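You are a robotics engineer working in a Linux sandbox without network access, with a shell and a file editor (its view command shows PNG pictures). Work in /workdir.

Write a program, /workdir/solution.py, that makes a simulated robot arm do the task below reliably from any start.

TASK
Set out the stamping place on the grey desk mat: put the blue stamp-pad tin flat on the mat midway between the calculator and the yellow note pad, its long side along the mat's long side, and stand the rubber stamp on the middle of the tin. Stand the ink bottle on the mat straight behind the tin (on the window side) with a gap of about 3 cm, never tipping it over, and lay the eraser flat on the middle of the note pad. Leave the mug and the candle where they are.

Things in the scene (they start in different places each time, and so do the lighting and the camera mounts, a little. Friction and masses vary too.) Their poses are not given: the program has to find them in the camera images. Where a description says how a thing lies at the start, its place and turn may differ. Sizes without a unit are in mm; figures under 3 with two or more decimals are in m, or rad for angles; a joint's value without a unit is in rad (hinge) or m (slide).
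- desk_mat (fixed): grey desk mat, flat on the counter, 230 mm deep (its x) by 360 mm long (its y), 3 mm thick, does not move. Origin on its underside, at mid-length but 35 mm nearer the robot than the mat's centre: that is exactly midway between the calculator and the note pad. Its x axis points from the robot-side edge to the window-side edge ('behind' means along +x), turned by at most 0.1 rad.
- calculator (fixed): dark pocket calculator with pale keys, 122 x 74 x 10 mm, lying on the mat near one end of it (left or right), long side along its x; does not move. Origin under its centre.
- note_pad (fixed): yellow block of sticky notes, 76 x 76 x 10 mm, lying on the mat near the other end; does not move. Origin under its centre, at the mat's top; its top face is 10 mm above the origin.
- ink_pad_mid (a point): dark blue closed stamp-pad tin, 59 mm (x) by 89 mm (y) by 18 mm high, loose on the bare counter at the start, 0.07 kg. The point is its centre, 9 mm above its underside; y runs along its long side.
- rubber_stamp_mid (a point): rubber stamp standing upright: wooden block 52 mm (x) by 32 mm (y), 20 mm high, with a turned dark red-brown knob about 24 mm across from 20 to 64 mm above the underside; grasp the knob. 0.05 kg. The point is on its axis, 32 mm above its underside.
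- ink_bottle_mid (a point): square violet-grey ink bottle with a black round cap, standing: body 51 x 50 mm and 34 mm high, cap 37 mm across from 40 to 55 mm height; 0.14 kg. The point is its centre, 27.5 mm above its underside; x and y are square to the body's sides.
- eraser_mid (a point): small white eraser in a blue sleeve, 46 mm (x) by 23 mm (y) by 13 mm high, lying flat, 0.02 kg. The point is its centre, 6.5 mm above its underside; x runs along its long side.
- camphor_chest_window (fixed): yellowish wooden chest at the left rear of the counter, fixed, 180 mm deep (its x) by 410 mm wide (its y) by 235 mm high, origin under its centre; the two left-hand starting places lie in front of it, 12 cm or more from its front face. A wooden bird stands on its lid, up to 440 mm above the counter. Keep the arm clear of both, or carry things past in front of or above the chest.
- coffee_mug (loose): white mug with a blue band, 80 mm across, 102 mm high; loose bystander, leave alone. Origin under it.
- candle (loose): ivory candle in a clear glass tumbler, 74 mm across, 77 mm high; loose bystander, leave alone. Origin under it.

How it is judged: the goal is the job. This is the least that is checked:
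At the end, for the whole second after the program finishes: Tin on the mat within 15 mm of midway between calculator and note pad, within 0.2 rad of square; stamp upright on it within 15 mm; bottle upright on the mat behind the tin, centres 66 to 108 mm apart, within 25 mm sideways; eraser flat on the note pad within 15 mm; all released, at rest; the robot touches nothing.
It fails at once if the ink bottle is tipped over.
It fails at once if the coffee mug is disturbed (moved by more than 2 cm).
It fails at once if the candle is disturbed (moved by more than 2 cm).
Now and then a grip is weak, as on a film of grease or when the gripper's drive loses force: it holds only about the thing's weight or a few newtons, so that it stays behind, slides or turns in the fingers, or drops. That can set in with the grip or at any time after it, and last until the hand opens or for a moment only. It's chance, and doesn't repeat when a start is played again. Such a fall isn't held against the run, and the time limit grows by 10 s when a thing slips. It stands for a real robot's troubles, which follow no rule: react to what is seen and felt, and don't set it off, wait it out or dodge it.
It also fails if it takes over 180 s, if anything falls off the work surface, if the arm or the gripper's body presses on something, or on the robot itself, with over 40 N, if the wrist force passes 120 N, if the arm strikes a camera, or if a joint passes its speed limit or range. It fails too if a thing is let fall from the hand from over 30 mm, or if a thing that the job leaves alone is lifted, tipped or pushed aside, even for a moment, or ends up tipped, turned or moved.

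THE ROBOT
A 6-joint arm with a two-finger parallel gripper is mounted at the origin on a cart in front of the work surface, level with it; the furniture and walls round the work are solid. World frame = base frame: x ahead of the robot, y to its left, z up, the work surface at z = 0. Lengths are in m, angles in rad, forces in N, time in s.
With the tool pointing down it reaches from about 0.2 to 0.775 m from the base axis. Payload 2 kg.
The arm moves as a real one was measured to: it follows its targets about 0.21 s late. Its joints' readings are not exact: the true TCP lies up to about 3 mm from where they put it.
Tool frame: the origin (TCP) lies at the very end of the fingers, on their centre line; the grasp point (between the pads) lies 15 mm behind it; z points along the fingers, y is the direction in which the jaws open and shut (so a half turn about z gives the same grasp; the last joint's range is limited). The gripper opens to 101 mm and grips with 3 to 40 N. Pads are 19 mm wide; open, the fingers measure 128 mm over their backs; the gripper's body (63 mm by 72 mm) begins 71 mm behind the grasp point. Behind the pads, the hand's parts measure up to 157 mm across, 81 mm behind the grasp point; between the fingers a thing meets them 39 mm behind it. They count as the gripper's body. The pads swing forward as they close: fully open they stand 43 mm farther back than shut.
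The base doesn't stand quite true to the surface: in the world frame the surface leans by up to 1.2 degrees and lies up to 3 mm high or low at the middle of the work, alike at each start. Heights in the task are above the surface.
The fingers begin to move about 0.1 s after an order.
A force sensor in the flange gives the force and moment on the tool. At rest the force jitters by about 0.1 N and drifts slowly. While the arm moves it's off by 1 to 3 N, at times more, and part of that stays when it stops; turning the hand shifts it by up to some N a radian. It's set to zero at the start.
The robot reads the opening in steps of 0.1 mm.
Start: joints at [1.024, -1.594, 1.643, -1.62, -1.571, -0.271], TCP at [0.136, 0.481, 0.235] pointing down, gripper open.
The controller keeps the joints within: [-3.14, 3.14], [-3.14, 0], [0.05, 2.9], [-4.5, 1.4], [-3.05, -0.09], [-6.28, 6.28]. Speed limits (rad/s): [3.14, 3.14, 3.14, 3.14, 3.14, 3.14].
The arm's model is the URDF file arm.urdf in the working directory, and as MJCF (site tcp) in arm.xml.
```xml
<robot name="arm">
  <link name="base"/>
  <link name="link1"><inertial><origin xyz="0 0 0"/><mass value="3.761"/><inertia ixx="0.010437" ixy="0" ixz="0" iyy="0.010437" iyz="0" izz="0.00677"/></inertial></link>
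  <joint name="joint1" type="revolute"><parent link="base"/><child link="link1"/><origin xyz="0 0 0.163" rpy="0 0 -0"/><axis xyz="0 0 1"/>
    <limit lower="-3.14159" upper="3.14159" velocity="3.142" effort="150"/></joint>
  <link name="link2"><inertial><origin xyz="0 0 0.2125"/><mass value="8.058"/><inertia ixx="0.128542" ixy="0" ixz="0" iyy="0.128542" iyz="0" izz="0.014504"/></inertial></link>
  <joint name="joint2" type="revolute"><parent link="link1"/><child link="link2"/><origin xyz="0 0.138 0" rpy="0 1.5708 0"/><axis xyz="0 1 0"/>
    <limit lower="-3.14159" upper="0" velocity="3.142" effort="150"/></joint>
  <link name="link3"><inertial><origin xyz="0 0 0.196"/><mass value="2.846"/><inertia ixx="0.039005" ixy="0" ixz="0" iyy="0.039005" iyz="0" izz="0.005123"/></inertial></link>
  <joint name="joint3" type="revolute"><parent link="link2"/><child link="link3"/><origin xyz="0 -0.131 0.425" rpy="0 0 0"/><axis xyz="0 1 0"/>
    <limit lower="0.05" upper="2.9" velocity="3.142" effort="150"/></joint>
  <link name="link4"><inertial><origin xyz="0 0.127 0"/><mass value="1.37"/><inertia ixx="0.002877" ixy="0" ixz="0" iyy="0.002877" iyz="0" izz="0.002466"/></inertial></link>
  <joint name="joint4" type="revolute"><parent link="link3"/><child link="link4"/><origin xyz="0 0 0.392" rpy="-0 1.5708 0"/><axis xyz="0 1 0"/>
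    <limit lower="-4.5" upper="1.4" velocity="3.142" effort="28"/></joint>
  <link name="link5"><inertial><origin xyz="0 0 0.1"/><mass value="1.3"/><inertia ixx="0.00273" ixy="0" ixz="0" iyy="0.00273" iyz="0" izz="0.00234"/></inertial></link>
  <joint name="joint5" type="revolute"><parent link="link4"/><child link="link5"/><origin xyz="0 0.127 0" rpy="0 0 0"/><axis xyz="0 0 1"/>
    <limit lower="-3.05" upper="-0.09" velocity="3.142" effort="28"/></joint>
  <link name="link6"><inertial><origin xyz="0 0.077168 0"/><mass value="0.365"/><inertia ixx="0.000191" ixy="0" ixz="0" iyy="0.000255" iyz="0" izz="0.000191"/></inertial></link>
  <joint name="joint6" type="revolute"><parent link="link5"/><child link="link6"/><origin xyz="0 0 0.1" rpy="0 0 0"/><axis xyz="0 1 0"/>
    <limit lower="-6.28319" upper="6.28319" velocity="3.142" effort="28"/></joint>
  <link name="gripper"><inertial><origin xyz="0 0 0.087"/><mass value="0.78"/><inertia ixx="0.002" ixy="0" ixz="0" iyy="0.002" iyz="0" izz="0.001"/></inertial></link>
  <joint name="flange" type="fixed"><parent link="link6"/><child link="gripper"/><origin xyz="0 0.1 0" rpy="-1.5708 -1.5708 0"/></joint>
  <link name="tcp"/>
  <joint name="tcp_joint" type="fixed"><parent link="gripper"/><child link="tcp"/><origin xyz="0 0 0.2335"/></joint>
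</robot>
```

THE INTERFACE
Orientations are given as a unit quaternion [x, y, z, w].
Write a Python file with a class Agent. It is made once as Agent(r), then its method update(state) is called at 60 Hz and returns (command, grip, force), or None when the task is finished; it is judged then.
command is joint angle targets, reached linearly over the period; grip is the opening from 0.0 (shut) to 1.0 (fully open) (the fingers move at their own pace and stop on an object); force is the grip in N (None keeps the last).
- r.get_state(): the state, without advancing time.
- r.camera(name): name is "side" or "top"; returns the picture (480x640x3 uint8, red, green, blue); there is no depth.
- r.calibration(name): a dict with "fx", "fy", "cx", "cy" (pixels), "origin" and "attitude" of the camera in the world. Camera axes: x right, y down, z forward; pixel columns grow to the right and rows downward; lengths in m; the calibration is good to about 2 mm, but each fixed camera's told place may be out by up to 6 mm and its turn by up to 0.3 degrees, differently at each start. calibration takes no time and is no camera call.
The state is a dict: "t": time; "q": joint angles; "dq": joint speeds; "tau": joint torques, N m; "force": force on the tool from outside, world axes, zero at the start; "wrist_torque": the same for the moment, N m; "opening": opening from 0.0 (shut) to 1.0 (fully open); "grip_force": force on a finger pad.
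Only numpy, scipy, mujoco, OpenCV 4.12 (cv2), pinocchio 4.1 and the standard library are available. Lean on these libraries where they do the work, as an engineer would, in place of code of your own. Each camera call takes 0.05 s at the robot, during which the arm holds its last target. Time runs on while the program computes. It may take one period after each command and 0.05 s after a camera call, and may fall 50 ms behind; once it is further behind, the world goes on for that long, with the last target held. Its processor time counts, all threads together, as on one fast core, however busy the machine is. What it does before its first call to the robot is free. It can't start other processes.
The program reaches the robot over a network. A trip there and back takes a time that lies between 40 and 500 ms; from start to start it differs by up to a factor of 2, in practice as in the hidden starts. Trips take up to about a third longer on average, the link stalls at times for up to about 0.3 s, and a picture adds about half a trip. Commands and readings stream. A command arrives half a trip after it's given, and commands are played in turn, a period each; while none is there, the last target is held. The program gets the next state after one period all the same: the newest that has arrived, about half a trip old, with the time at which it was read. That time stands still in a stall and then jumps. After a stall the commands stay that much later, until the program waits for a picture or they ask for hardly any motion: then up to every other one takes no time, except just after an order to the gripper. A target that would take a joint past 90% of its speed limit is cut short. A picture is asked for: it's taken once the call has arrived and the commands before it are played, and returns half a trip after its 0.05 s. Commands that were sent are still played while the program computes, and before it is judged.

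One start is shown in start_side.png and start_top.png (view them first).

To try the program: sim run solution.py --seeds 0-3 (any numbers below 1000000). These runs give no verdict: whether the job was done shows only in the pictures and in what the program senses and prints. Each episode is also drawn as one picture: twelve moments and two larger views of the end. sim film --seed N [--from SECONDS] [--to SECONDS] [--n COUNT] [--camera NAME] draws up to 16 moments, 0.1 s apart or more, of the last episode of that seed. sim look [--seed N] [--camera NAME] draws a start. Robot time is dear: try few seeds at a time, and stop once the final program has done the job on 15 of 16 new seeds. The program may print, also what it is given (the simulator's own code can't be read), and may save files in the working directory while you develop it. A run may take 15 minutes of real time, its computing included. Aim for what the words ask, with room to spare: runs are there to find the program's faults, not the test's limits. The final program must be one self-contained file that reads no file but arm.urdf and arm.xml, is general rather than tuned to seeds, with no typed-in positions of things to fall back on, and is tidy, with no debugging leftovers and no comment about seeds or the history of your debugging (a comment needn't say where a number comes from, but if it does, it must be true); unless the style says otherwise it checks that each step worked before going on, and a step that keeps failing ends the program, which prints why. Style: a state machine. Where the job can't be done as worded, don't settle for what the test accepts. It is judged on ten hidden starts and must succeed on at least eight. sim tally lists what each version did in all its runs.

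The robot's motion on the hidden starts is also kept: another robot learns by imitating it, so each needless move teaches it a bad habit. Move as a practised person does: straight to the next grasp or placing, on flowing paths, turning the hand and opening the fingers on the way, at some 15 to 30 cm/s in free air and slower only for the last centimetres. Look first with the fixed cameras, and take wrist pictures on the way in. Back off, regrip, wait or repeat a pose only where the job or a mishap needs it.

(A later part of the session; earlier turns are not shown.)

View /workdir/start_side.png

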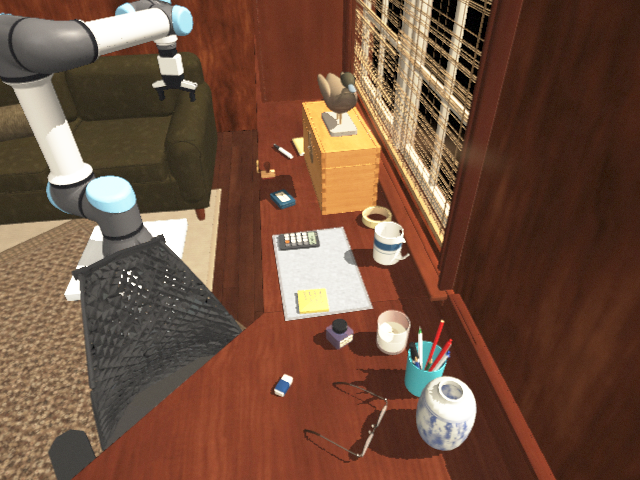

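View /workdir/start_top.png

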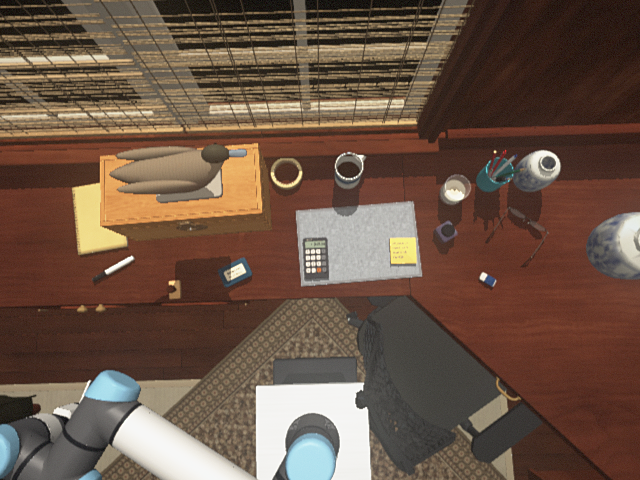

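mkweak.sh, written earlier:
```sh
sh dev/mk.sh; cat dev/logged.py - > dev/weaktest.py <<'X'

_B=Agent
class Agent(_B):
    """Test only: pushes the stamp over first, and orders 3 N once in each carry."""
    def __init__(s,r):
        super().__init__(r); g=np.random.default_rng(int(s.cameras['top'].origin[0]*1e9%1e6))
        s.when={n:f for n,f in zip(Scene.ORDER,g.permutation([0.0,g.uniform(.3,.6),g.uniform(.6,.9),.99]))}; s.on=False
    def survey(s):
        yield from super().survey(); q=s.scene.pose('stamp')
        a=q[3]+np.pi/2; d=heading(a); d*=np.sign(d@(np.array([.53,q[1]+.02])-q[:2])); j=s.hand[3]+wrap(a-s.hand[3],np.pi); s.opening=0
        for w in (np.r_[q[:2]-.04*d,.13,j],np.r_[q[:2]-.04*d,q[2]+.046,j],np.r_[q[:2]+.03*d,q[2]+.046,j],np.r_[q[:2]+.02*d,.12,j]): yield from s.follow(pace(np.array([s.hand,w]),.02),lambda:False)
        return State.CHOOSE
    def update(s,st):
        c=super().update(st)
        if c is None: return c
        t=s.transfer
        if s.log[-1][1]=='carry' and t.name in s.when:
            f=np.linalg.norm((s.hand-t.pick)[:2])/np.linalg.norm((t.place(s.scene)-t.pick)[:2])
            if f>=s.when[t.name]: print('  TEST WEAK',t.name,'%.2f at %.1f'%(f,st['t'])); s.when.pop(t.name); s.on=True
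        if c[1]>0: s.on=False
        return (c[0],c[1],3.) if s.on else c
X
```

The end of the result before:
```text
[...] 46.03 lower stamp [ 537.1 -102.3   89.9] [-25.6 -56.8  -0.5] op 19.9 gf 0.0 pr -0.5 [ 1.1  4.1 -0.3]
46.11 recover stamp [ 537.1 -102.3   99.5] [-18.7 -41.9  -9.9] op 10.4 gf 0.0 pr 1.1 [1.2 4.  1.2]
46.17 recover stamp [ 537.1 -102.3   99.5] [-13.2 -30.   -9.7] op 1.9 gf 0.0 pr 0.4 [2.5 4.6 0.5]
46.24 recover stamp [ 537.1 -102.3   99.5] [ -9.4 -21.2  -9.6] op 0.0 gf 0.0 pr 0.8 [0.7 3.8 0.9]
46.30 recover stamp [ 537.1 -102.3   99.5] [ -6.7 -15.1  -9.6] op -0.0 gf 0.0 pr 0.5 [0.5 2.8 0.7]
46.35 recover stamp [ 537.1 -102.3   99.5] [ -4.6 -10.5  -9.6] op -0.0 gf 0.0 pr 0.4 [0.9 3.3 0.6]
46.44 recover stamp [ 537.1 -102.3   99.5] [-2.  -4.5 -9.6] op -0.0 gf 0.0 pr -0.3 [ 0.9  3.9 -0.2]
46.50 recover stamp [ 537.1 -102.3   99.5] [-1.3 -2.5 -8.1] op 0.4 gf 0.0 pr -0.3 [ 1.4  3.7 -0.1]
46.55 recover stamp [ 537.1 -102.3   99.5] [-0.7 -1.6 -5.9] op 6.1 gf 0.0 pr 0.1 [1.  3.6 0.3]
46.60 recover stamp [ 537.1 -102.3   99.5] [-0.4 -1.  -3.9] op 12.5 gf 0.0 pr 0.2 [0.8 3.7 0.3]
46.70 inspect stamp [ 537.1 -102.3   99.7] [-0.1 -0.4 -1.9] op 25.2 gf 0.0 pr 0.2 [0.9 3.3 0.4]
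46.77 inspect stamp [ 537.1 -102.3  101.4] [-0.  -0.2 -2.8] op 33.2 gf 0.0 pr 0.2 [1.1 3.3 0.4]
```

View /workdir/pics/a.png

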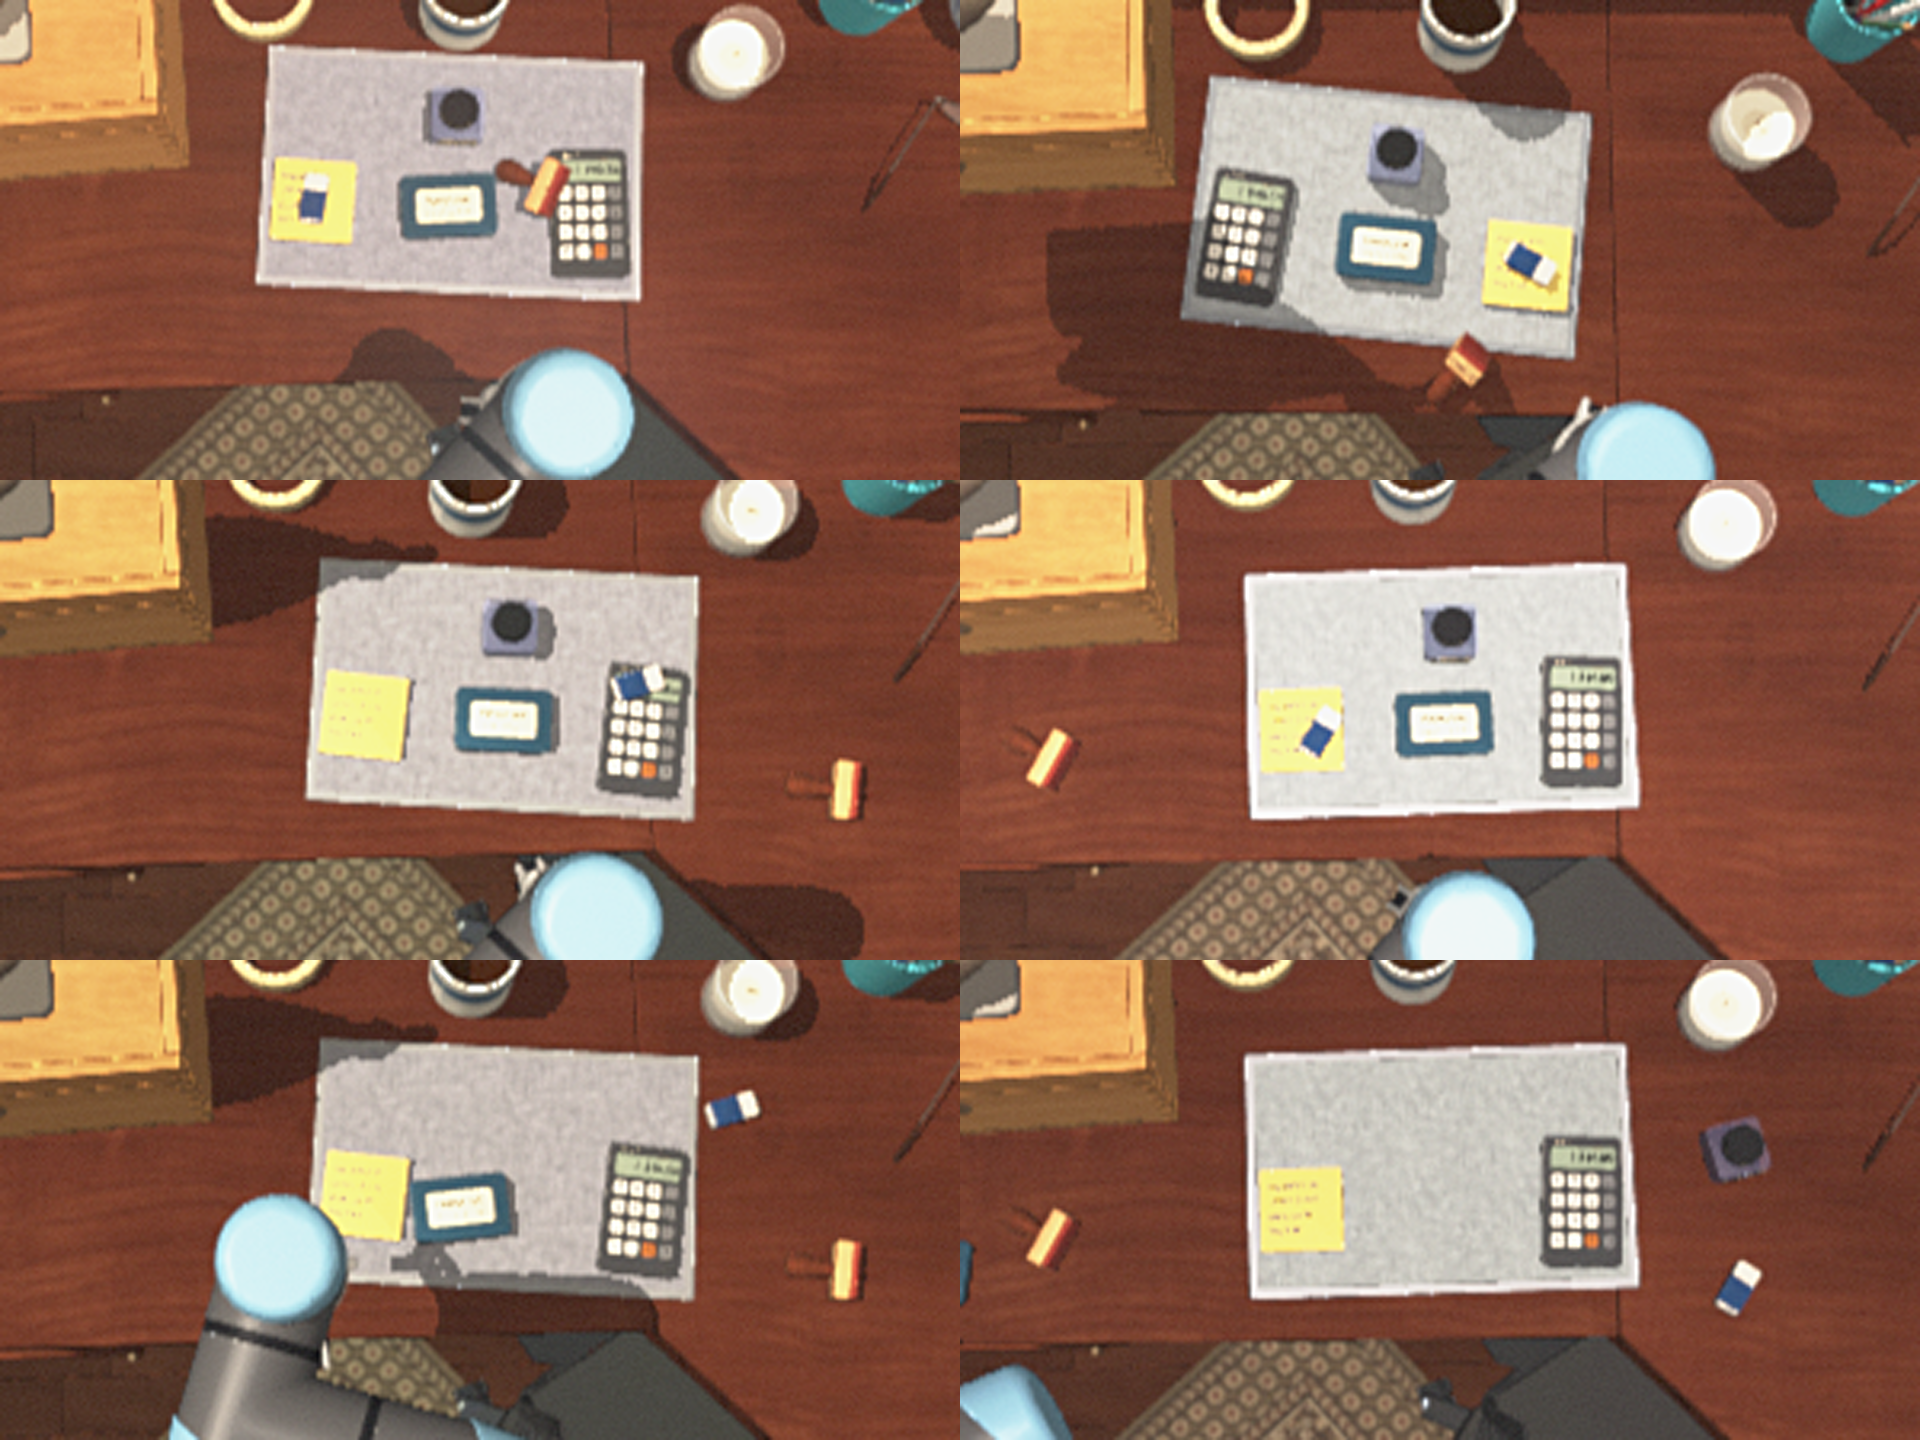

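```bash
cd /workdir; PYTHONPATH=dev python - <<'E'
from edlib import *
e=Ed()
e.between('    "fallen stamp": Model','    "mug": Model','''    "stamp on side": fallen_stamp(52, 32, 0.12),
    "stamp on end": fallen_stamp(32, 52, 0.40),
''')
e.rep('''WHITE = (240, 240, 225)
''','''def fallen_stamp(width, height, droop):
    """The stamp lying with its block over the origin and its knob drooping along +x."""
    parts = [(box(5, width, -height / 2, height / 2, -10), (175, 55, 45)),
             (box(14, width, -height / 2, height / 2), PALE_WOOD),
             (turned((13, 7), (23, 37), (23, 45), (14, 51))[:, ::-1], (125, 52, 32))]
    tilt = Rotation.from_euler("y", droop)
    parts = [(tilt.apply(points) + [0, 0, MM * height / 2], colour) for points, colour in parts]
    return Model(MM * np.array([102, width, height + 3]), 2 * np.pi, parts, [], in_a_row=True)


WHITE, PALE_WOOD = (240, 240, 225), (245, 205, 130)
FALLEN_STAMPS = ("stamp on side", "stamp on end")
''')
e.rep('box(52, 32, 6, 20), (245, 205, 130)','box(52, 32, 6, 20), PALE_WOOD')
e.rep('self.stamp_fallen = False','self.kinds = {}     # for each thing, the model that matched it last')
e.rep('return "fallen stamp" if name == "stamp" and self.stamp_fallen else name','''return self.kinds.get(name, name)

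    def fallen(self, name):
        return self.kind(name) != name''')
e.rep('[name, "fallen stamp"] if','[name, *FALLEN_STAMPS] if')
e.rep('''        if name == "stamp":
            self.stamp_fallen = best_kind != name
''','''        self.kinds[name] = best_kind
''')
e.rep('and self.kind(name) == name','and not self.fallen(name)')
e.rep('self.scene.kind(name) == "fallen stamp"','self.scene.fallen(name)')
e.rep('''    "fallen stamp": [Hold(0.022, height, 5.0, np.pi / 2, 0.044) for height in (0.002, 0.005)],
''','''    "stamp on side": [Hold(0.022, height, 5.0, np.pi / 2, 0.044) for height in (0.002, 0.005)],
    "stamp on end": [Hold(0.022, height, 5.0, np.pi / 2, 0.040) for height in (0.002, 0.005)],
''')
e.rep('''            pick, place = hold.hand(pose, jaws), hold.hand(goal, jaws + turn)
''','''            pick = hold.hand(pose, jaws)
            place = pick if scene.fallen(name) else hold.hand(goal, jaws + turn)
''')
e.rep('''        yield from self.wait_for(lambda: self.felt_opening() < hold.width + 0.004, 1.5)
''','''        yield from self.wait_for(lambda: self.felt_opening() < hold.width + 0.004
                                 or self.pressed() > 2 * self.KNOCK_FORCE, 1.5)
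''')
e.rep('0.0 if held else 0.01','0.0 if held and not self.knocked() else 0.005')
e.save()
E
python dev/replay.py 57455 852930 828425 899156 133440 12074 716051; sh dev/mkweak.sh; sed -i 's/; s.on=False$/; s.on=False; s.when={"stamp":.6}/' dev/weaktest.py;  sim run dev/weaktest.py --seeds 2-3; sed 's/a=q\[3\]+np.pi\/2; d=/a=q[3]; d=/; s/q\[2\]+.046/q[2]+.05/g; s/q\[:2\]+.03\*d/q[:2]+.045*d/; s/s.when={"stamp":.6}/s.when={}/' dev/weaktest.py > dev/endtest.py; sim run dev/endtest.py --seeds 2
```

```text
57455 stamp [-230, -379, -461, 58, 60, 70] [-107.6  -67.6] eraser [75] [ 0.2 -0.3] bottle [71] [ 1.2 -0.7] tin [76] [ 1.3 -0.6]
852930 stamp [-308, -234, -447, -271, -111, -109, 34, 59, 46] [ 16.3 -85.5] eraser [61] [ 0.1 -0.6] bottle [64] [-0.6 -0.9] tin [57] [0.6 3.1]
828425 stamp [-406, -498, -1372, 64, 92, 68] [-69.6 204.4] eraser [77] [ 0.8 -0. ] bottle [82] [-0.9  3.1] tin [87] [0.4 3.2]
899156 stamp [-269, -302, -374, 67, 88, 70] [ -71.  -308.3] eraser [-10261, 77] [  21.6 -255.1] bottle [82] [ 2.6 -2.4] tin [69] [ 2.1 -0.1]
133440 stamp [-400, -346, -372, -9488, -5979, -5655, -4897, -2307, -2360, -744, -137, -131, -9089, -3880, -4335, 64, 80, 56] [-24.8 363.1] eraser [30, 70] [ -4.1 -17.9] bottle [81] [ -0.6 -10.1] tin [71] [ 1.4 -1.8]
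12074 stamp [60, -17, -27] [ 2.  -2.6] eraser [64] [-0.6 -1.7] bottle [67] [ 1.  -3.4] tin [75] [ 1.8 -1.8]
716051 stamp [69, -12, -3] [-1.2 -7. ] eraser [72] [ 1.7 -0.6] bottle [89] [-3.7 -7. ] tin [83] [ 0.1 -5.3]
seed 2: ran (92.87 s, 2.05 s of it while the program computed)
  peaks (forces smoothed over 0.04 s; joint_speed as a share of its limit): {'wrist_N': 46.14, 'joint_speed': 0.66}
  printed:
      look 18.9 tin [2.3 0.8] -0deg shift [-6.3 -0.8] 
    At 20.1 s the bottle is slipping.
      look 25.4 stamp [ -73.7 -306.3] 0deg eraser [  72.4 -348.6] 0deg bottle [-115.7  524.8] 2deg tin [2.4 0.8] -0deg shift [-6.3 -0.8] 
      look 34.6 bottle [ 0.2 -1.9] -3deg shift [-6.1 -0.6] 
      look 42.0 eraser [-0.1  1.8] 0deg shift [-6.2 -0.6] 
      look 47.9 stamp [ -76.  -312.5] 0deg eraser [-0.1  1.8] 0deg bottle [ 0.3 -1.8] -3deg tin [2.3 0.7] -0deg shift [-6.2 -0.6] 
      look 56.2 stamp [ -84.6 -320. ] 0deg eraser [-0.1  1.8] 0deg bottle [ 0.3 -1.8] -3deg tin [2.3 0.7] -0deg shift [-6.2 -0.6] 
      look 64.7 stamp [ -92.3 -328.7] 0deg eraser [-0.1  1.8] 0deg bottle [ 0.3 -1.9] -3deg tin [2.3 0.8] -0deg shift [-6.2 -0.6] 
      look 73.1 stamp [-106.  -327.5] 0deg eraser [-0.1  1.7] 0deg bottle [ 0.3 -1.9] -3deg tin [2.3 0.8] -0deg shift [-6.2 -0.6] 
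      look 81.8 stamp [-126.  -329.3] 0deg eraser [-0.1  1.8] 0deg bottle [ 0.3 -1.9] -3deg tin [2.3 0.7] -0deg shift [-6.2 -0.6] 
      look 90.6 stamp [-136.7 -316.4] 0deg eraser [-0.1  1.7] 0deg bottle [ 0.3 -1.8] -3deg tin [2.3 0.7] -0deg shift [-6.2 -0.6] 
    Stopped in CHOOSE: the stamp is not in place after 6 attempts.
      log 899156 end tin 2.4 bottle 1.8 eraser 1.7 stamp 344.7
seed 3: ran (63.65 s, 1.23 s of it while the program computed)
  peaks (forces smoothed over 0.04 s; joint_speed as a share of its limit): {'wrist_N': 13.86, 'joint_speed': 0.68}
  printed:
      look 15.4 tin [ 1.4 -1.8] -0deg shift [-1.9  4.7] 
      look 21.6 bottle [-0.1  0.9] 2deg shift [-1.8  4.6] 
      look 27.8 eraser [-0.4 -0.6] 0deg shift [-1.7  5.1] 
    At 28.4 s the fingers did not close on the stamp as they should.
      look 30.2 stamp [-26.7 363.6] 0deg eraser [-0.4 -0.6] 0deg bottle [-0.1  0.9] 2deg tin [ 1.4 -1.8] -0deg shift [-1.7  5.1] 
      look 38.2 stamp [-21.2 371.7] 0deg eraser [-0.4 -0.6] 0deg bottle [-0.1  0.9] 2deg tin [ 1.4 -1.8] -0deg shift [-1.7  5.1] 
      look 46.0 stamp [-15.8 380.1] 0deg eraser [-0.4 -0.7] 0deg bottle [-0.1  0.9] 2deg tin [ 1.4 -1.8] -0deg shift [-1.7  5.1] 
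      look 53.8 stamp [-10.  388.5] 0deg eraser [-0.4 -0.7] 0deg bottle [-0.1  0.9] 2deg tin [ 1.4 -1.8] -0deg shift [-1.7  5.1] 
      look 61.6 stamp [ -4.5 396.8] 0deg eraser [-0.4 -0.6] 0deg bottle [-0.1  0.9] 2deg tin [ 1.4 -1.8] -0deg shift [-1.7  5.1] 
    Stopped in CHOOSE: there is no room for the fingers round the stamp.
      log 133440 end tin 2.3 bottle 0.9 eraser 0.8 stamp 396.9
seed 2 drawn, picture: /workdir/pics/film_34_2.png
seed 3 drawn, picture: /workdir/pics/film_34_3.png
2 run
seed 2: ran (105.02 s, 3.04 s of it while the program computed)
  peaks (forces smoothed over 0.04 s; joint_speed as a share of its limit): {'wrist_N': 33.4, 'joint_speed': 0.43}
  printed:
    At 12.7 s the tin is slipping.
      look 17.9 stamp [  10.1 -594.5] 0deg eraser [  72.5 -348.9] 0deg bottle [-123.7  588.3] 2deg tin [-37.2 242.4] -85deg shift [-4.7 -0.9] 
      look 27.2 tin [2.3 0.7] -0deg shift [-6.3 -0.8] 
      look 34.5 bottle [ 0.4 -2. ] -3deg shift [-6.1 -0.6] 
    At 35.5 s the eraser is slipping.
      look 42.1 stamp [ -29.5 -352.5] 0deg eraser [  69.7 -345.3] 0deg bottle [ 0.5 -2. ] -3deg tin [2.3 0.7] -0deg shift [-6.1 -0.6] 
      look 51.9 eraser [-0.4  1.6] 0deg shift [-6.2 -0.7] 
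      look 57.5 stamp [ -41.9 -350. ] 0deg eraser [-0.3  1.7] 0deg bottle [ 0.4 -2. ] -3deg tin [2.4 0.7] -0deg shift [-6.2 -0.7] 
      look 66.1 stamp [ -53.  -347.9] 0deg eraser [-0.3  1.6] 0deg bottle [ 0.3 -2. ] -3deg tin [2.4 0.7] -1deg shift [-6.2 -0.7] 
      look 74.9 stamp [ -63.7 -346.1] 0deg eraser [-0.3  1.6] 0deg bottle [ 0.5 -1.9] -3deg tin [2.3 0.7] -0deg shift [-6.2 -0.7] 
      look 83.4 stamp [ -81.5 -338. ] 0deg eraser [-0.3  1.7] 0deg bottle [ 0.4 -1.9] -3deg tin [2.3 0.7] -0deg shift [-6.2 -0.7] 
      look 91.6 stamp [ -98.6 -327.2] 0deg eraser [-0.3  1.7] 0deg bottle [ 0.4 -2. ] -3deg tin [2.3 0.7] -0deg shift [-6.2 -0.7] 
      look 100.3 stamp [ -86.3 -335.7] 0deg eraser [-0.3  1.6] 0deg bottle [ 0.4 -1.9] -3deg tin [2.3 0.7] -0deg shift [-6.2 -0.7] ['stamp']
      look 102.7 stamp [-108.2 -320. ] 0deg eraser [-0.3  1.6] 0deg bottle [ 0.4 -2. ] -3deg tin [2.4 0.7] -1deg shift [-6.2 -0.7] 
    Stopped in CHOOSE: the stamp is not in place after 6 attempts.
      log 899156 end tin 2.5 bottle 2.0 eraser 1.7 stamp 337.8
seed 2 drawn, picture: /workdir/pics/film_35_2.png
1 run
```

```bash
cd /workdir; python dev/lg.py 133440 32.8 37 8; echo; python dev/lg.py 899156 12.2 16 8;echo; python dev/lg.py 899156 35 40 14; python dev/lg.py 899156 52.3 56.4 10; sim film --seed 2 --from 52.5 --to 57 --n 9 --camera side
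```

```text
32.82 grip stamp [513.1 262.5   0.4] [0.1 0.  9.8] op 48.0 gf 0.0 pr 0.0 [ 0.4 -0.4 -0.4]
32.95 grip stamp [513.1 262.5   0.4] [-0.  -0.   3.2] op 48.0 gf 0.0 pr 0.3 [ 0.3 -0.8 -0.1]
33.08 grip stamp [513.1 262.5   0.4] [-0. -0.  1.] op 35.6 gf 0.0 pr 0.1 [ 0.3  0.3 -0.3]
33.23 stand_up stamp [512.9 262.3   1. ] [ 0.2  0.3 -0.2] op 22.7 gf 5.2 pr 1.3 [0.2 0.3 1.1]
33.36 stand_up stamp [511.1 258.9   8.9] [ 2.1  3.6 -8.3] op 22.7 gf 5.2 pr 1.4 [ 0.  -0.1  2.1]
33.48 stand_up stamp [509.3 255.6  16.7] [  3.9   6.9 -16. ] op 22.7 gf 5.2 pr 0.4 [-0.4 -0.   1.8]
33.62 stand_up stamp [507.7 252.6  23.9] [  5.    9.3 -21.9] op 22.7 gf 5.1 pr -2.4 [ 0.6  0.2 -1.5]
33.76 stand_up stamp [506.  249.5  31.1] [  5.3   9.9 -23.4] op 22.7 gf 5.1 pr -1.6 [ 0.9 -0.7 -1.5]
33.89 stand_up stamp [504.3 246.5  38.3] [  5.4  10.  -23.5] op 22.7 gf 5.1 pr -1.0 [-0.4 -0.2 -1.6]
34.02 stand_up stamp [502.7 243.4  45.5] [  5.5  10.  -23.6] op 22.7 gf 5.0 pr -0.2 [-0.1 -0.5 -1.3]
34.16 stand_up stamp [501.  240.4  52.6] [  5.4  10.  -23.5] op 22.7 gf 5.0 pr -0.4 [ 0.3 -0.5 -1.6]
34.27 stand_up stamp [499.7 237.9  58.4] [  5.3   9.7 -23. ] op 22.7 gf 5.0 pr -0.4 [ 0.1 -0.  -1.9]
34.42 stand_up stamp [499.  236.8  61.1] [  4.1   7.4 -17.6] op 22.7 gf 5.0 pr 0.0 [-0.3 -0.3 -1.4]
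34.55 stand_up stamp [499.1 236.9  60.8] [  2.5   4.5 -10.6] op 22.7 gf 5.0 pr 0.2 [ 0.8 -0.8 -1.3]
34.69 lower stamp [499.2 237.1  59.2] [ 1.   1.8 -2.9] op 22.7 gf 5.0 pr 0.2 [ 0.5 -0.7 -1.3]
34.81 lower stamp [499.2 237.1  57.2] [0.3 0.5 2.1] op 22.7 gf 5.0 pr 0.5 [ 0.6  0.1 -1.1]
34.97 lower stamp [499.2 237.1  55.2] [0.1 0.  5.1] op 22.7 gf 5.0 pr 0.1 [ 0.3 -0.4 -1.4]
35.09 lower stamp [499.2 237.1  53.2] [-0.  -0.   6.1] op 22.7 gf 5.0 pr 0.5 [-0.  -0.5 -1.1]
35.21 lower stamp [499.2 237.1  51.2] [-0.  -0.   6.7] op 22.7 gf 5.0 pr 0.3 [ 0.4 -0.8 -1.3]
35.35 lower stamp [499.2 237.1  49.2] [-0.  -0.   6.7] op 22.7 gf 5.0 pr 1.2 [ 0.5 -0.5 -0.4]
35.48 lower stamp [499.2 237.1  47.2] [-0.   0.   6.8] op 22.7 gf 5.0 pr 1.3 [ 0.2 -0.7 -0.3]
35.62 lower stamp [499.2 237.1  45.2] [-0.  -0.   6.6] op 22.7 gf 5.0 pr 0.8 [ 0.5 -1.2 -0.8]
35.76 lower stamp [499.2 237.1  43.2] [-0.   0.   6.6] op 22.7 gf 5.0 pr 0.9 [ 0.6 -0.8 -0.6]
35.88 lower stamp [499.2 237.1  41.2] [-0.   0.   6.7] op 22.7 gf 5.0 pr 0.9 [ 0.5 -0.2 -0.6]
36.01 lower stamp [499.2 237.1  40.4] [-0.  -0.   5.6] op 22.7 gf 5.0 pr 0.5 [ 0.3 -0.3 -1.1]
36.16 lower stamp [499.2 237.1  40.4] [-0.  -0.   3.3] op 22.7 gf 5.0 pr 0.6 [-0.2 -0.5 -1. ]
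36.29 lower stamp [499.2 237.1  40.4] [-0.1 -0.   1.4] op 22.7 gf 5.0 pr 1.0 [-0.5 -0.5 -0.6]
36.42 recover stamp [499.2 237.1  41.4] [-0.1 -0.  -0.5] op 22.7 gf 5.0 pr 1.0 [-0.3 -0.2 -0.6]
36.53 recover stamp [499.2 237.1  41.4] [-0.1 -0.  -0.8] op 22.7 gf 5.0 pr 0.6 [ 0.1 -0.1 -1. ]
36.68 inspect stamp [499.2 237.1  41.7] [-0.1 -0.  -0.9] op 27.6 gf 0.0 pr 1.3 [-0.  -0.1 -0. ]
36.83 inspect stamp [499.2 237.1  52.5] [  0.    0.  -11.3] op 34.0 gf 0.0 pr 0.4 [ 0.  -0.4 -0.4]
36.95 inspect stamp [499.2 237.1  82.4] [  0.  -0. -41.] op 34.0 gf 0.0 pr -0.0 [ 0.1 -0.3 -0.6]

12.27 carry tin [476.4 103.6  -8. ] [ 0.1 -0.   0.1] op 59.2 gf 15.4 pr 5.8 [-3.6 -1.4  6.1]
12.41 carry tin [476.4 103.6   2.8] [  0.3  -0.  -10.6] op 59.2 gf 15.6 pr 7.5 [-4.6 -1.2  8.7]
12.52 carry tin [476.6 102.3  29.1] [  0.    1.3 -37.1] op 59.3 gf 9.3 pr -1.0 [-1.3 -1.6  0.4]
12.66 carry tin [478.8  88.   40. ] [ -2.5  15.6 -47.9] op 59.3 gf 6.1 pr -1.1 [-1.7 -1.6 -0.6]
12.81 lower tin [480.3  78.6  39.1] [ -4.2  25.  -38.7] op 58.9 gf 23.9 pr -1.3 [-2.4 -1.2 -1.1]
12.94 lower tin [480.3  78.6  37.1] [ -3.4  23.3 -18.2] op 58.9 gf 23.9 pr -0.8 [-2.  -0.2 -0.5]
13.07 lower tin [480.3  78.6  35.1] [-1.6 13.5 -2.3] op 58.9 gf 23.9 pr -0.1 [-1.8 -1.8  0.2]
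13.19 lower tin [480.3  78.6  33.1] [-0.5  5.3  3.9] op 58.9 gf 23.9 pr -1.3 [-2.1 -1.8 -1. ]
13.33 lower tin [480.3  78.6  31.1] [-0.2  1.5  6.1] op 58.9 gf 23.9 pr -1.0 [-2.1 -1.1 -0.7]
13.47 lower tin [480.3  78.6  29.1] [-0.1  0.4  6.7] op 58.9 gf 23.9 pr -1.0 [-2.5 -1.1 -0.7]
13.61 lower tin [480.3  78.6  27.1] [-0.1  0.1  6.8] op 58.9 gf 23.9 pr -1.1 [-2.2 -1.1 -0.9]
13.72 lower tin [480.3  78.6  25.1] [-0.1  0.   7.1] op 58.9 gf 23.9 pr -1.5 [-2.1 -1.  -1.2]
13.86 lower tin [480.3  78.6  23.1] [-0.1  0.   7.1] op 58.9 gf 23.9 pr -1.2 [-1.5 -1.6 -0.9]
14.00 lower tin [480.3  78.6  21.1] [-0.1  0.   7. ] op 58.9 gf 23.9 pr -1.3 [-2.3 -1.3 -1. ]
14.14 lower tin [480.3  78.6  19.1] [-0.1  0.   6.9] op 58.9 gf 23.9 pr -0.3 [-1.6 -0.8 -0. ]
14.26 lower tin [480.3  78.6  17.1] [-0.   0.   7.1] op 58.9 gf 23.9 pr -0.9 [-1.8 -1.  -0.6]
14.38 lower tin [480.3  78.6  15.1] [-0.  -0.   7.2] op 58.9 gf 23.9 pr -0.6 [-2.  -1.  -0.3]
14.53 lower tin [480.3  78.6  13.1] [-0.1  0.   7. ] op 58.9 gf 23.9 pr -1.2 [-2.3 -1.  -0.9]
14.66 lower tin [480.3  78.6  11.1] [-0.1  0.   7.1] op 58.9 gf 23.9 pr -0.4 [-1.4 -0.4 -0.1]
14.80 lower tin [480.3  78.6   9.1] [-0.1  0.   7. ] op 58.9 gf 23.9 pr -1.2 [-2.6 -1.1 -0.9]
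14.93 lower tin [480.3  78.6   7.1] [-0.1  0.   7. ] op 58.9 gf 23.9 pr -1.3 [-2.1 -0.9 -1. ]
15.06 lower tin [480.3  78.6   5.1] [-0.1  0.   7.1] op 58.9 gf 23.9 pr -0.6 [-2.5 -0.6 -0.3]
15.20 lower tin [480.3  78.6   3.1] [-0.  0.  7.] op 58.9 gf 23.9 pr -0.8 [-2.5 -0.7 -0.5]
15.32 lower tin [480.3  78.6   1.1] [-0.1  0.   7.1] op 58.9 gf 23.9 pr -0.3 [-2.2 -0.5 -0. ]
15.47 lower tin [480.3  78.6  -0.9] [-0.1  0.   7. ] op 58.9 gf 23.9 pr 0.3 [-2.1 -1.   0.6]
15.60 lower tin [480.3  78.6  -2.9] [-0.1  0.   7. ] op 58.9 gf 23.9 pr -0.3 [-2.6 -0.9 -0.1]
15.72 lower tin [480.3  78.6  -4.9] [-0.1  0.   7.1] op 58.9 gf 23.9 pr -0.6 [-2.2 -1.4 -0.3]
15.88 lower tin [480.3  78.6  -6.9] [-0.1  0.   6.9] op 58.9 gf 23.9 pr -0.6 [-2.5 -0.5 -0.3]

35.10 carry eraser [ 599.5 -382.8   -0.5] [ 0.1 -0.1 -2.7] op 22.7 gf 11.4 pr 2.4 [-4.2  0.8  3.5]
35.33 carry eraser [ 597.1 -378.9   40.2] [  2.5  -3.9 -43.7] op 22.8 gf 6.2 pr -0.7 [-2.5 -0.   0.3]
35.56 lower eraser [ 590.7 -368.9   48. ] [  8.6 -13.6 -42.1] op 22.8 gf 6.2 pr -1.3 [-3.7  0.4 -1.6]
35.81 lower eraser [ 598.5 -381.1   48. ] [-4.7  7.4 -9. ] op 22.8 gf 6.2 pr 1.0 [-2.9  0.2  0.8]
36.04 lower eraser [ 597.3 -379.3   46. ] [-3.1  5.   1.1] op 22.8 gf 6.2 pr -0.1 [-3.7  1.  -0.2]
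36.27 lower eraser [ 597.3 -379.3   42.5] [-0.1  0.1  5.2] op 22.8 gf 6.2 pr 0.1 [-3.8  0.6 -0. ]
36.48 lower eraser [ 597.3 -379.3   39. ] [ 0.  -0.   6.8] op 22.8 gf 6.2 pr 0.5 [-4.1  0.1  0.4]
36.73 lower eraser [ 597.3 -379.3   35.5] [-0.   0.   6.9] op 22.8 gf 6.2 pr 0.4 [-3.3  0.3  0.3]
36.97 lower eraser [ 597.3 -379.3   32. ] [-0.   0.   6.8] op 22.8 gf 6.2 pr 0.5 [-3.4  0.7  0.4]
37.21 lower eraser [ 597.3 -379.3   28.5] [-0.   0.   6.6] op 22.8 gf 6.2 pr -0.1 [-3.2  0.5 -0.2]
37.43 lower eraser [ 597.3 -379.3   25. ] [0.  0.  6.8] op 22.8 gf 6.2 pr 0.2 [-3.7  1.   0.1]
37.59 lower eraser [ 597.3 -379.3   21.5] [-0.   0.   7.9] op 22.8 gf 6.2 pr 0.8 [-3.  -0.2  0.8]
37.90 lower eraser [ 597.3 -379.3   18. ] [-0.   0.   7.1] op 22.8 gf 6.2 pr 1.2 [-3.1  0.2  1.1]
38.14 lower eraser [ 597.3 -379.3   14.5] [ 0.  -0.   8.8] op 22.8 gf 6.2 pr -0.0 [-3.2  0.3 -0.1]
38.38 lower eraser [ 597.3 -379.3   11. ] [-0.   0.   9.1] op 22.8 gf 6.2 pr 0.2 [-3.5  0.4  0.1]
38.61 lower eraser [ 597.3 -379.3    7.5] [-0.   0.   9.1] op 22.8 gf 6.2 pr 0.3 [-3.3  0.6  0.2]
38.83 lower eraser [ 597.3 -379.3    4. ] [-0.   0.   9.3] op 22.8 gf 6.2 pr -0.1 [-3.   0.7 -0.2]
39.08 lower eraser [ 597.3 -379.3    0.5] [-0.   0.   9.1] op 22.8 gf 6.2 pr -0.1 [-3.5  0.5 -0.1]
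39.30 lower eraser [ 597.3 -379.3   -3. ] [-0.   0.   9.3] op 22.8 gf 6.2 pr -0.5 [-3.7 -0.1 -0.5]
39.54 lower eraser [ 597.3 -379.3   -3.7] [-0.   0.   6.4] op 22.8 gf 6.2 pr -0.1 [-3.3  0.2 -0.2]
39.77 lower eraser [ 597.3 -379.3   -3.7] [-0.   0.   2.9] op 22.8 gf 6.2 pr 0.1 [-3.3  0.5  0. ]
39.99 recover eraser [ 597.3 -379.3   -2.8] [-0.   0.  -0.4] op 22.8 gf 6.2 pr -0.0 [-3.5  0.5 -0.1]
52.42 stand_up stamp [ 526.2 -520.9    2.1] [ 2.6 -0.5 -5.8] op 22.4 gf 5.2 pr 1.1 [-2.3 -0.3  2.4]
52.59 stand_up stamp [ 521.9 -520.2   12.6] [  6.9  -1.2 -16.3] op 22.4 gf 5.2 pr 0.5 [-2.4 -0.1  2.6]
52.75 stand_up stamp [ 518.1 -519.6   21.8] [  9.8  -1.6 -24. ] op 22.4 gf 5.0 pr -2.2 [-2.2 -1.4 -0.7]
52.93 stand_up stamp [ 514.3 -518.9   31. ] [ 10.2  -1.7 -25. ] op 22.4 gf 5.0 pr -1.3 [-2.4 -1.8 -0.8]
53.11 stand_up stamp [ 510.5 -518.3   40.2] [ 10.1  -1.7 -24.6] op 22.4 gf 5.0 pr -0.2 [-1.5 -1.2 -0.6]
53.27 stand_up stamp [ 506.7 -517.6   49.4] [ 10.3  -1.8 -25. ] op 22.4 gf 5.0 pr -0.5 [-1.8 -0.5 -1.2]
53.43 stand_up stamp [ 504.3 -517.2   55.3] [  8.9  -1.5 -21.7] op 22.4 gf 5.0 pr -0.9 [-1.6 -1.  -1.7]
53.60 stand_up stamp [ 503.7 -517.1   56.6] [  5.7  -1.  -13.8] op 22.4 gf 5.0 pr 0.2 [-2.2 -0.6 -0.9]
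53.77 lower stamp [ 504.  -517.2   54.7] [ 2.  -0.4 -3.5] op 22.4 gf 5.0 pr -0.0 [-1.6 -0.1 -0.9]
53.93 lower stamp [ 504.  -517.2   52.2] [ 0.4 -0.1  2.9] op 22.4 gf 5.0 pr 0.4 [-2.2 -1.2 -0.5]
54.10 lower stamp [ 504.  -517.2   49.7] [ 0.1 -0.   5.6] op 22.4 gf 5.0 pr 0.5 [-2.2 -1.2 -0.4]
54.27 lower stamp [ 504.  -517.2   47.2] [0.  0.  6.4] op 22.4 gf 5.0 pr 0.3 [-2.6 -1.2 -0.6]
54.44 lower stamp [ 504.  -517.2   44.7] [0.  0.  6.4] op 22.4 gf 5.0 pr 0.5 [-1.6 -1.3 -0.4]
54.59 lower stamp [ 504.  -517.2   42.2] [-0.   0.   6.7] op 22.4 gf 5.0 pr 0.7 [-2.  -2.1 -0.2]
54.77 lower stamp [ 504.  -517.2   39.7] [-0.   0.   6.6] op 22.4 gf 5.0 pr 0.4 [-2.9 -0.9 -0.5]
54.94 lower stamp [ 504.  -517.2   37.2] [-0.   0.   6.5] op 22.4 gf 5.0 pr 0.8 [-2.2 -1.3 -0.1]
55.11 lower stamp [ 504.  -517.2   35.9] [-0.   0.   5.3] op 22.4 gf 5.0 pr 0.7 [-2.4 -1.3 -0.2]
55.27 lower stamp [ 504.  -517.2   35.9] [-0.   0.   2.9] op 22.4 gf 5.0 pr 1.0 [-2.4 -0.6  0.1]
55.42 recover stamp [ 504.  -517.2   36.9] [-0.  0.  0.] op 22.4 gf 5.0 pr 0.6 [-2.5 -0.8 -0.3]
55.60 recover stamp [ 504.  -517.2   36.9] [-0.   0.  -0.8] op 22.4 gf 5.0 pr 0.4 [-1.9 -0.8 -0.5]
55.77 inspect stamp [ 504.  -517.2   37.2] [-0.  0. -1.] op 25.4 gf 0.0 pr 1.3 [-2.3 -0.8  0.6]
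55.86 inspect stamp [ 504.  -517.2   50.9] [  0.   -0.  -14.3] op 33.8 gf 0.0 pr 0.9 [-1.9 -1.2  1.1]
56.11 inspect stamp [ 504.  -517.2   92.6] [  0.   -0.  -55.7] op 34.0 gf 0.0 pr 0.0 [-2.2 -1.2  0.5]
56.26 inspect stamp [ 502.1 -516.2  124.5] [  1.8  -1.  -87.4] op 34.0 gf 0.0 pr -0.3 [-1.7 -0.9  0.1]
picture: /workdir/pics/part_1_2.png
```

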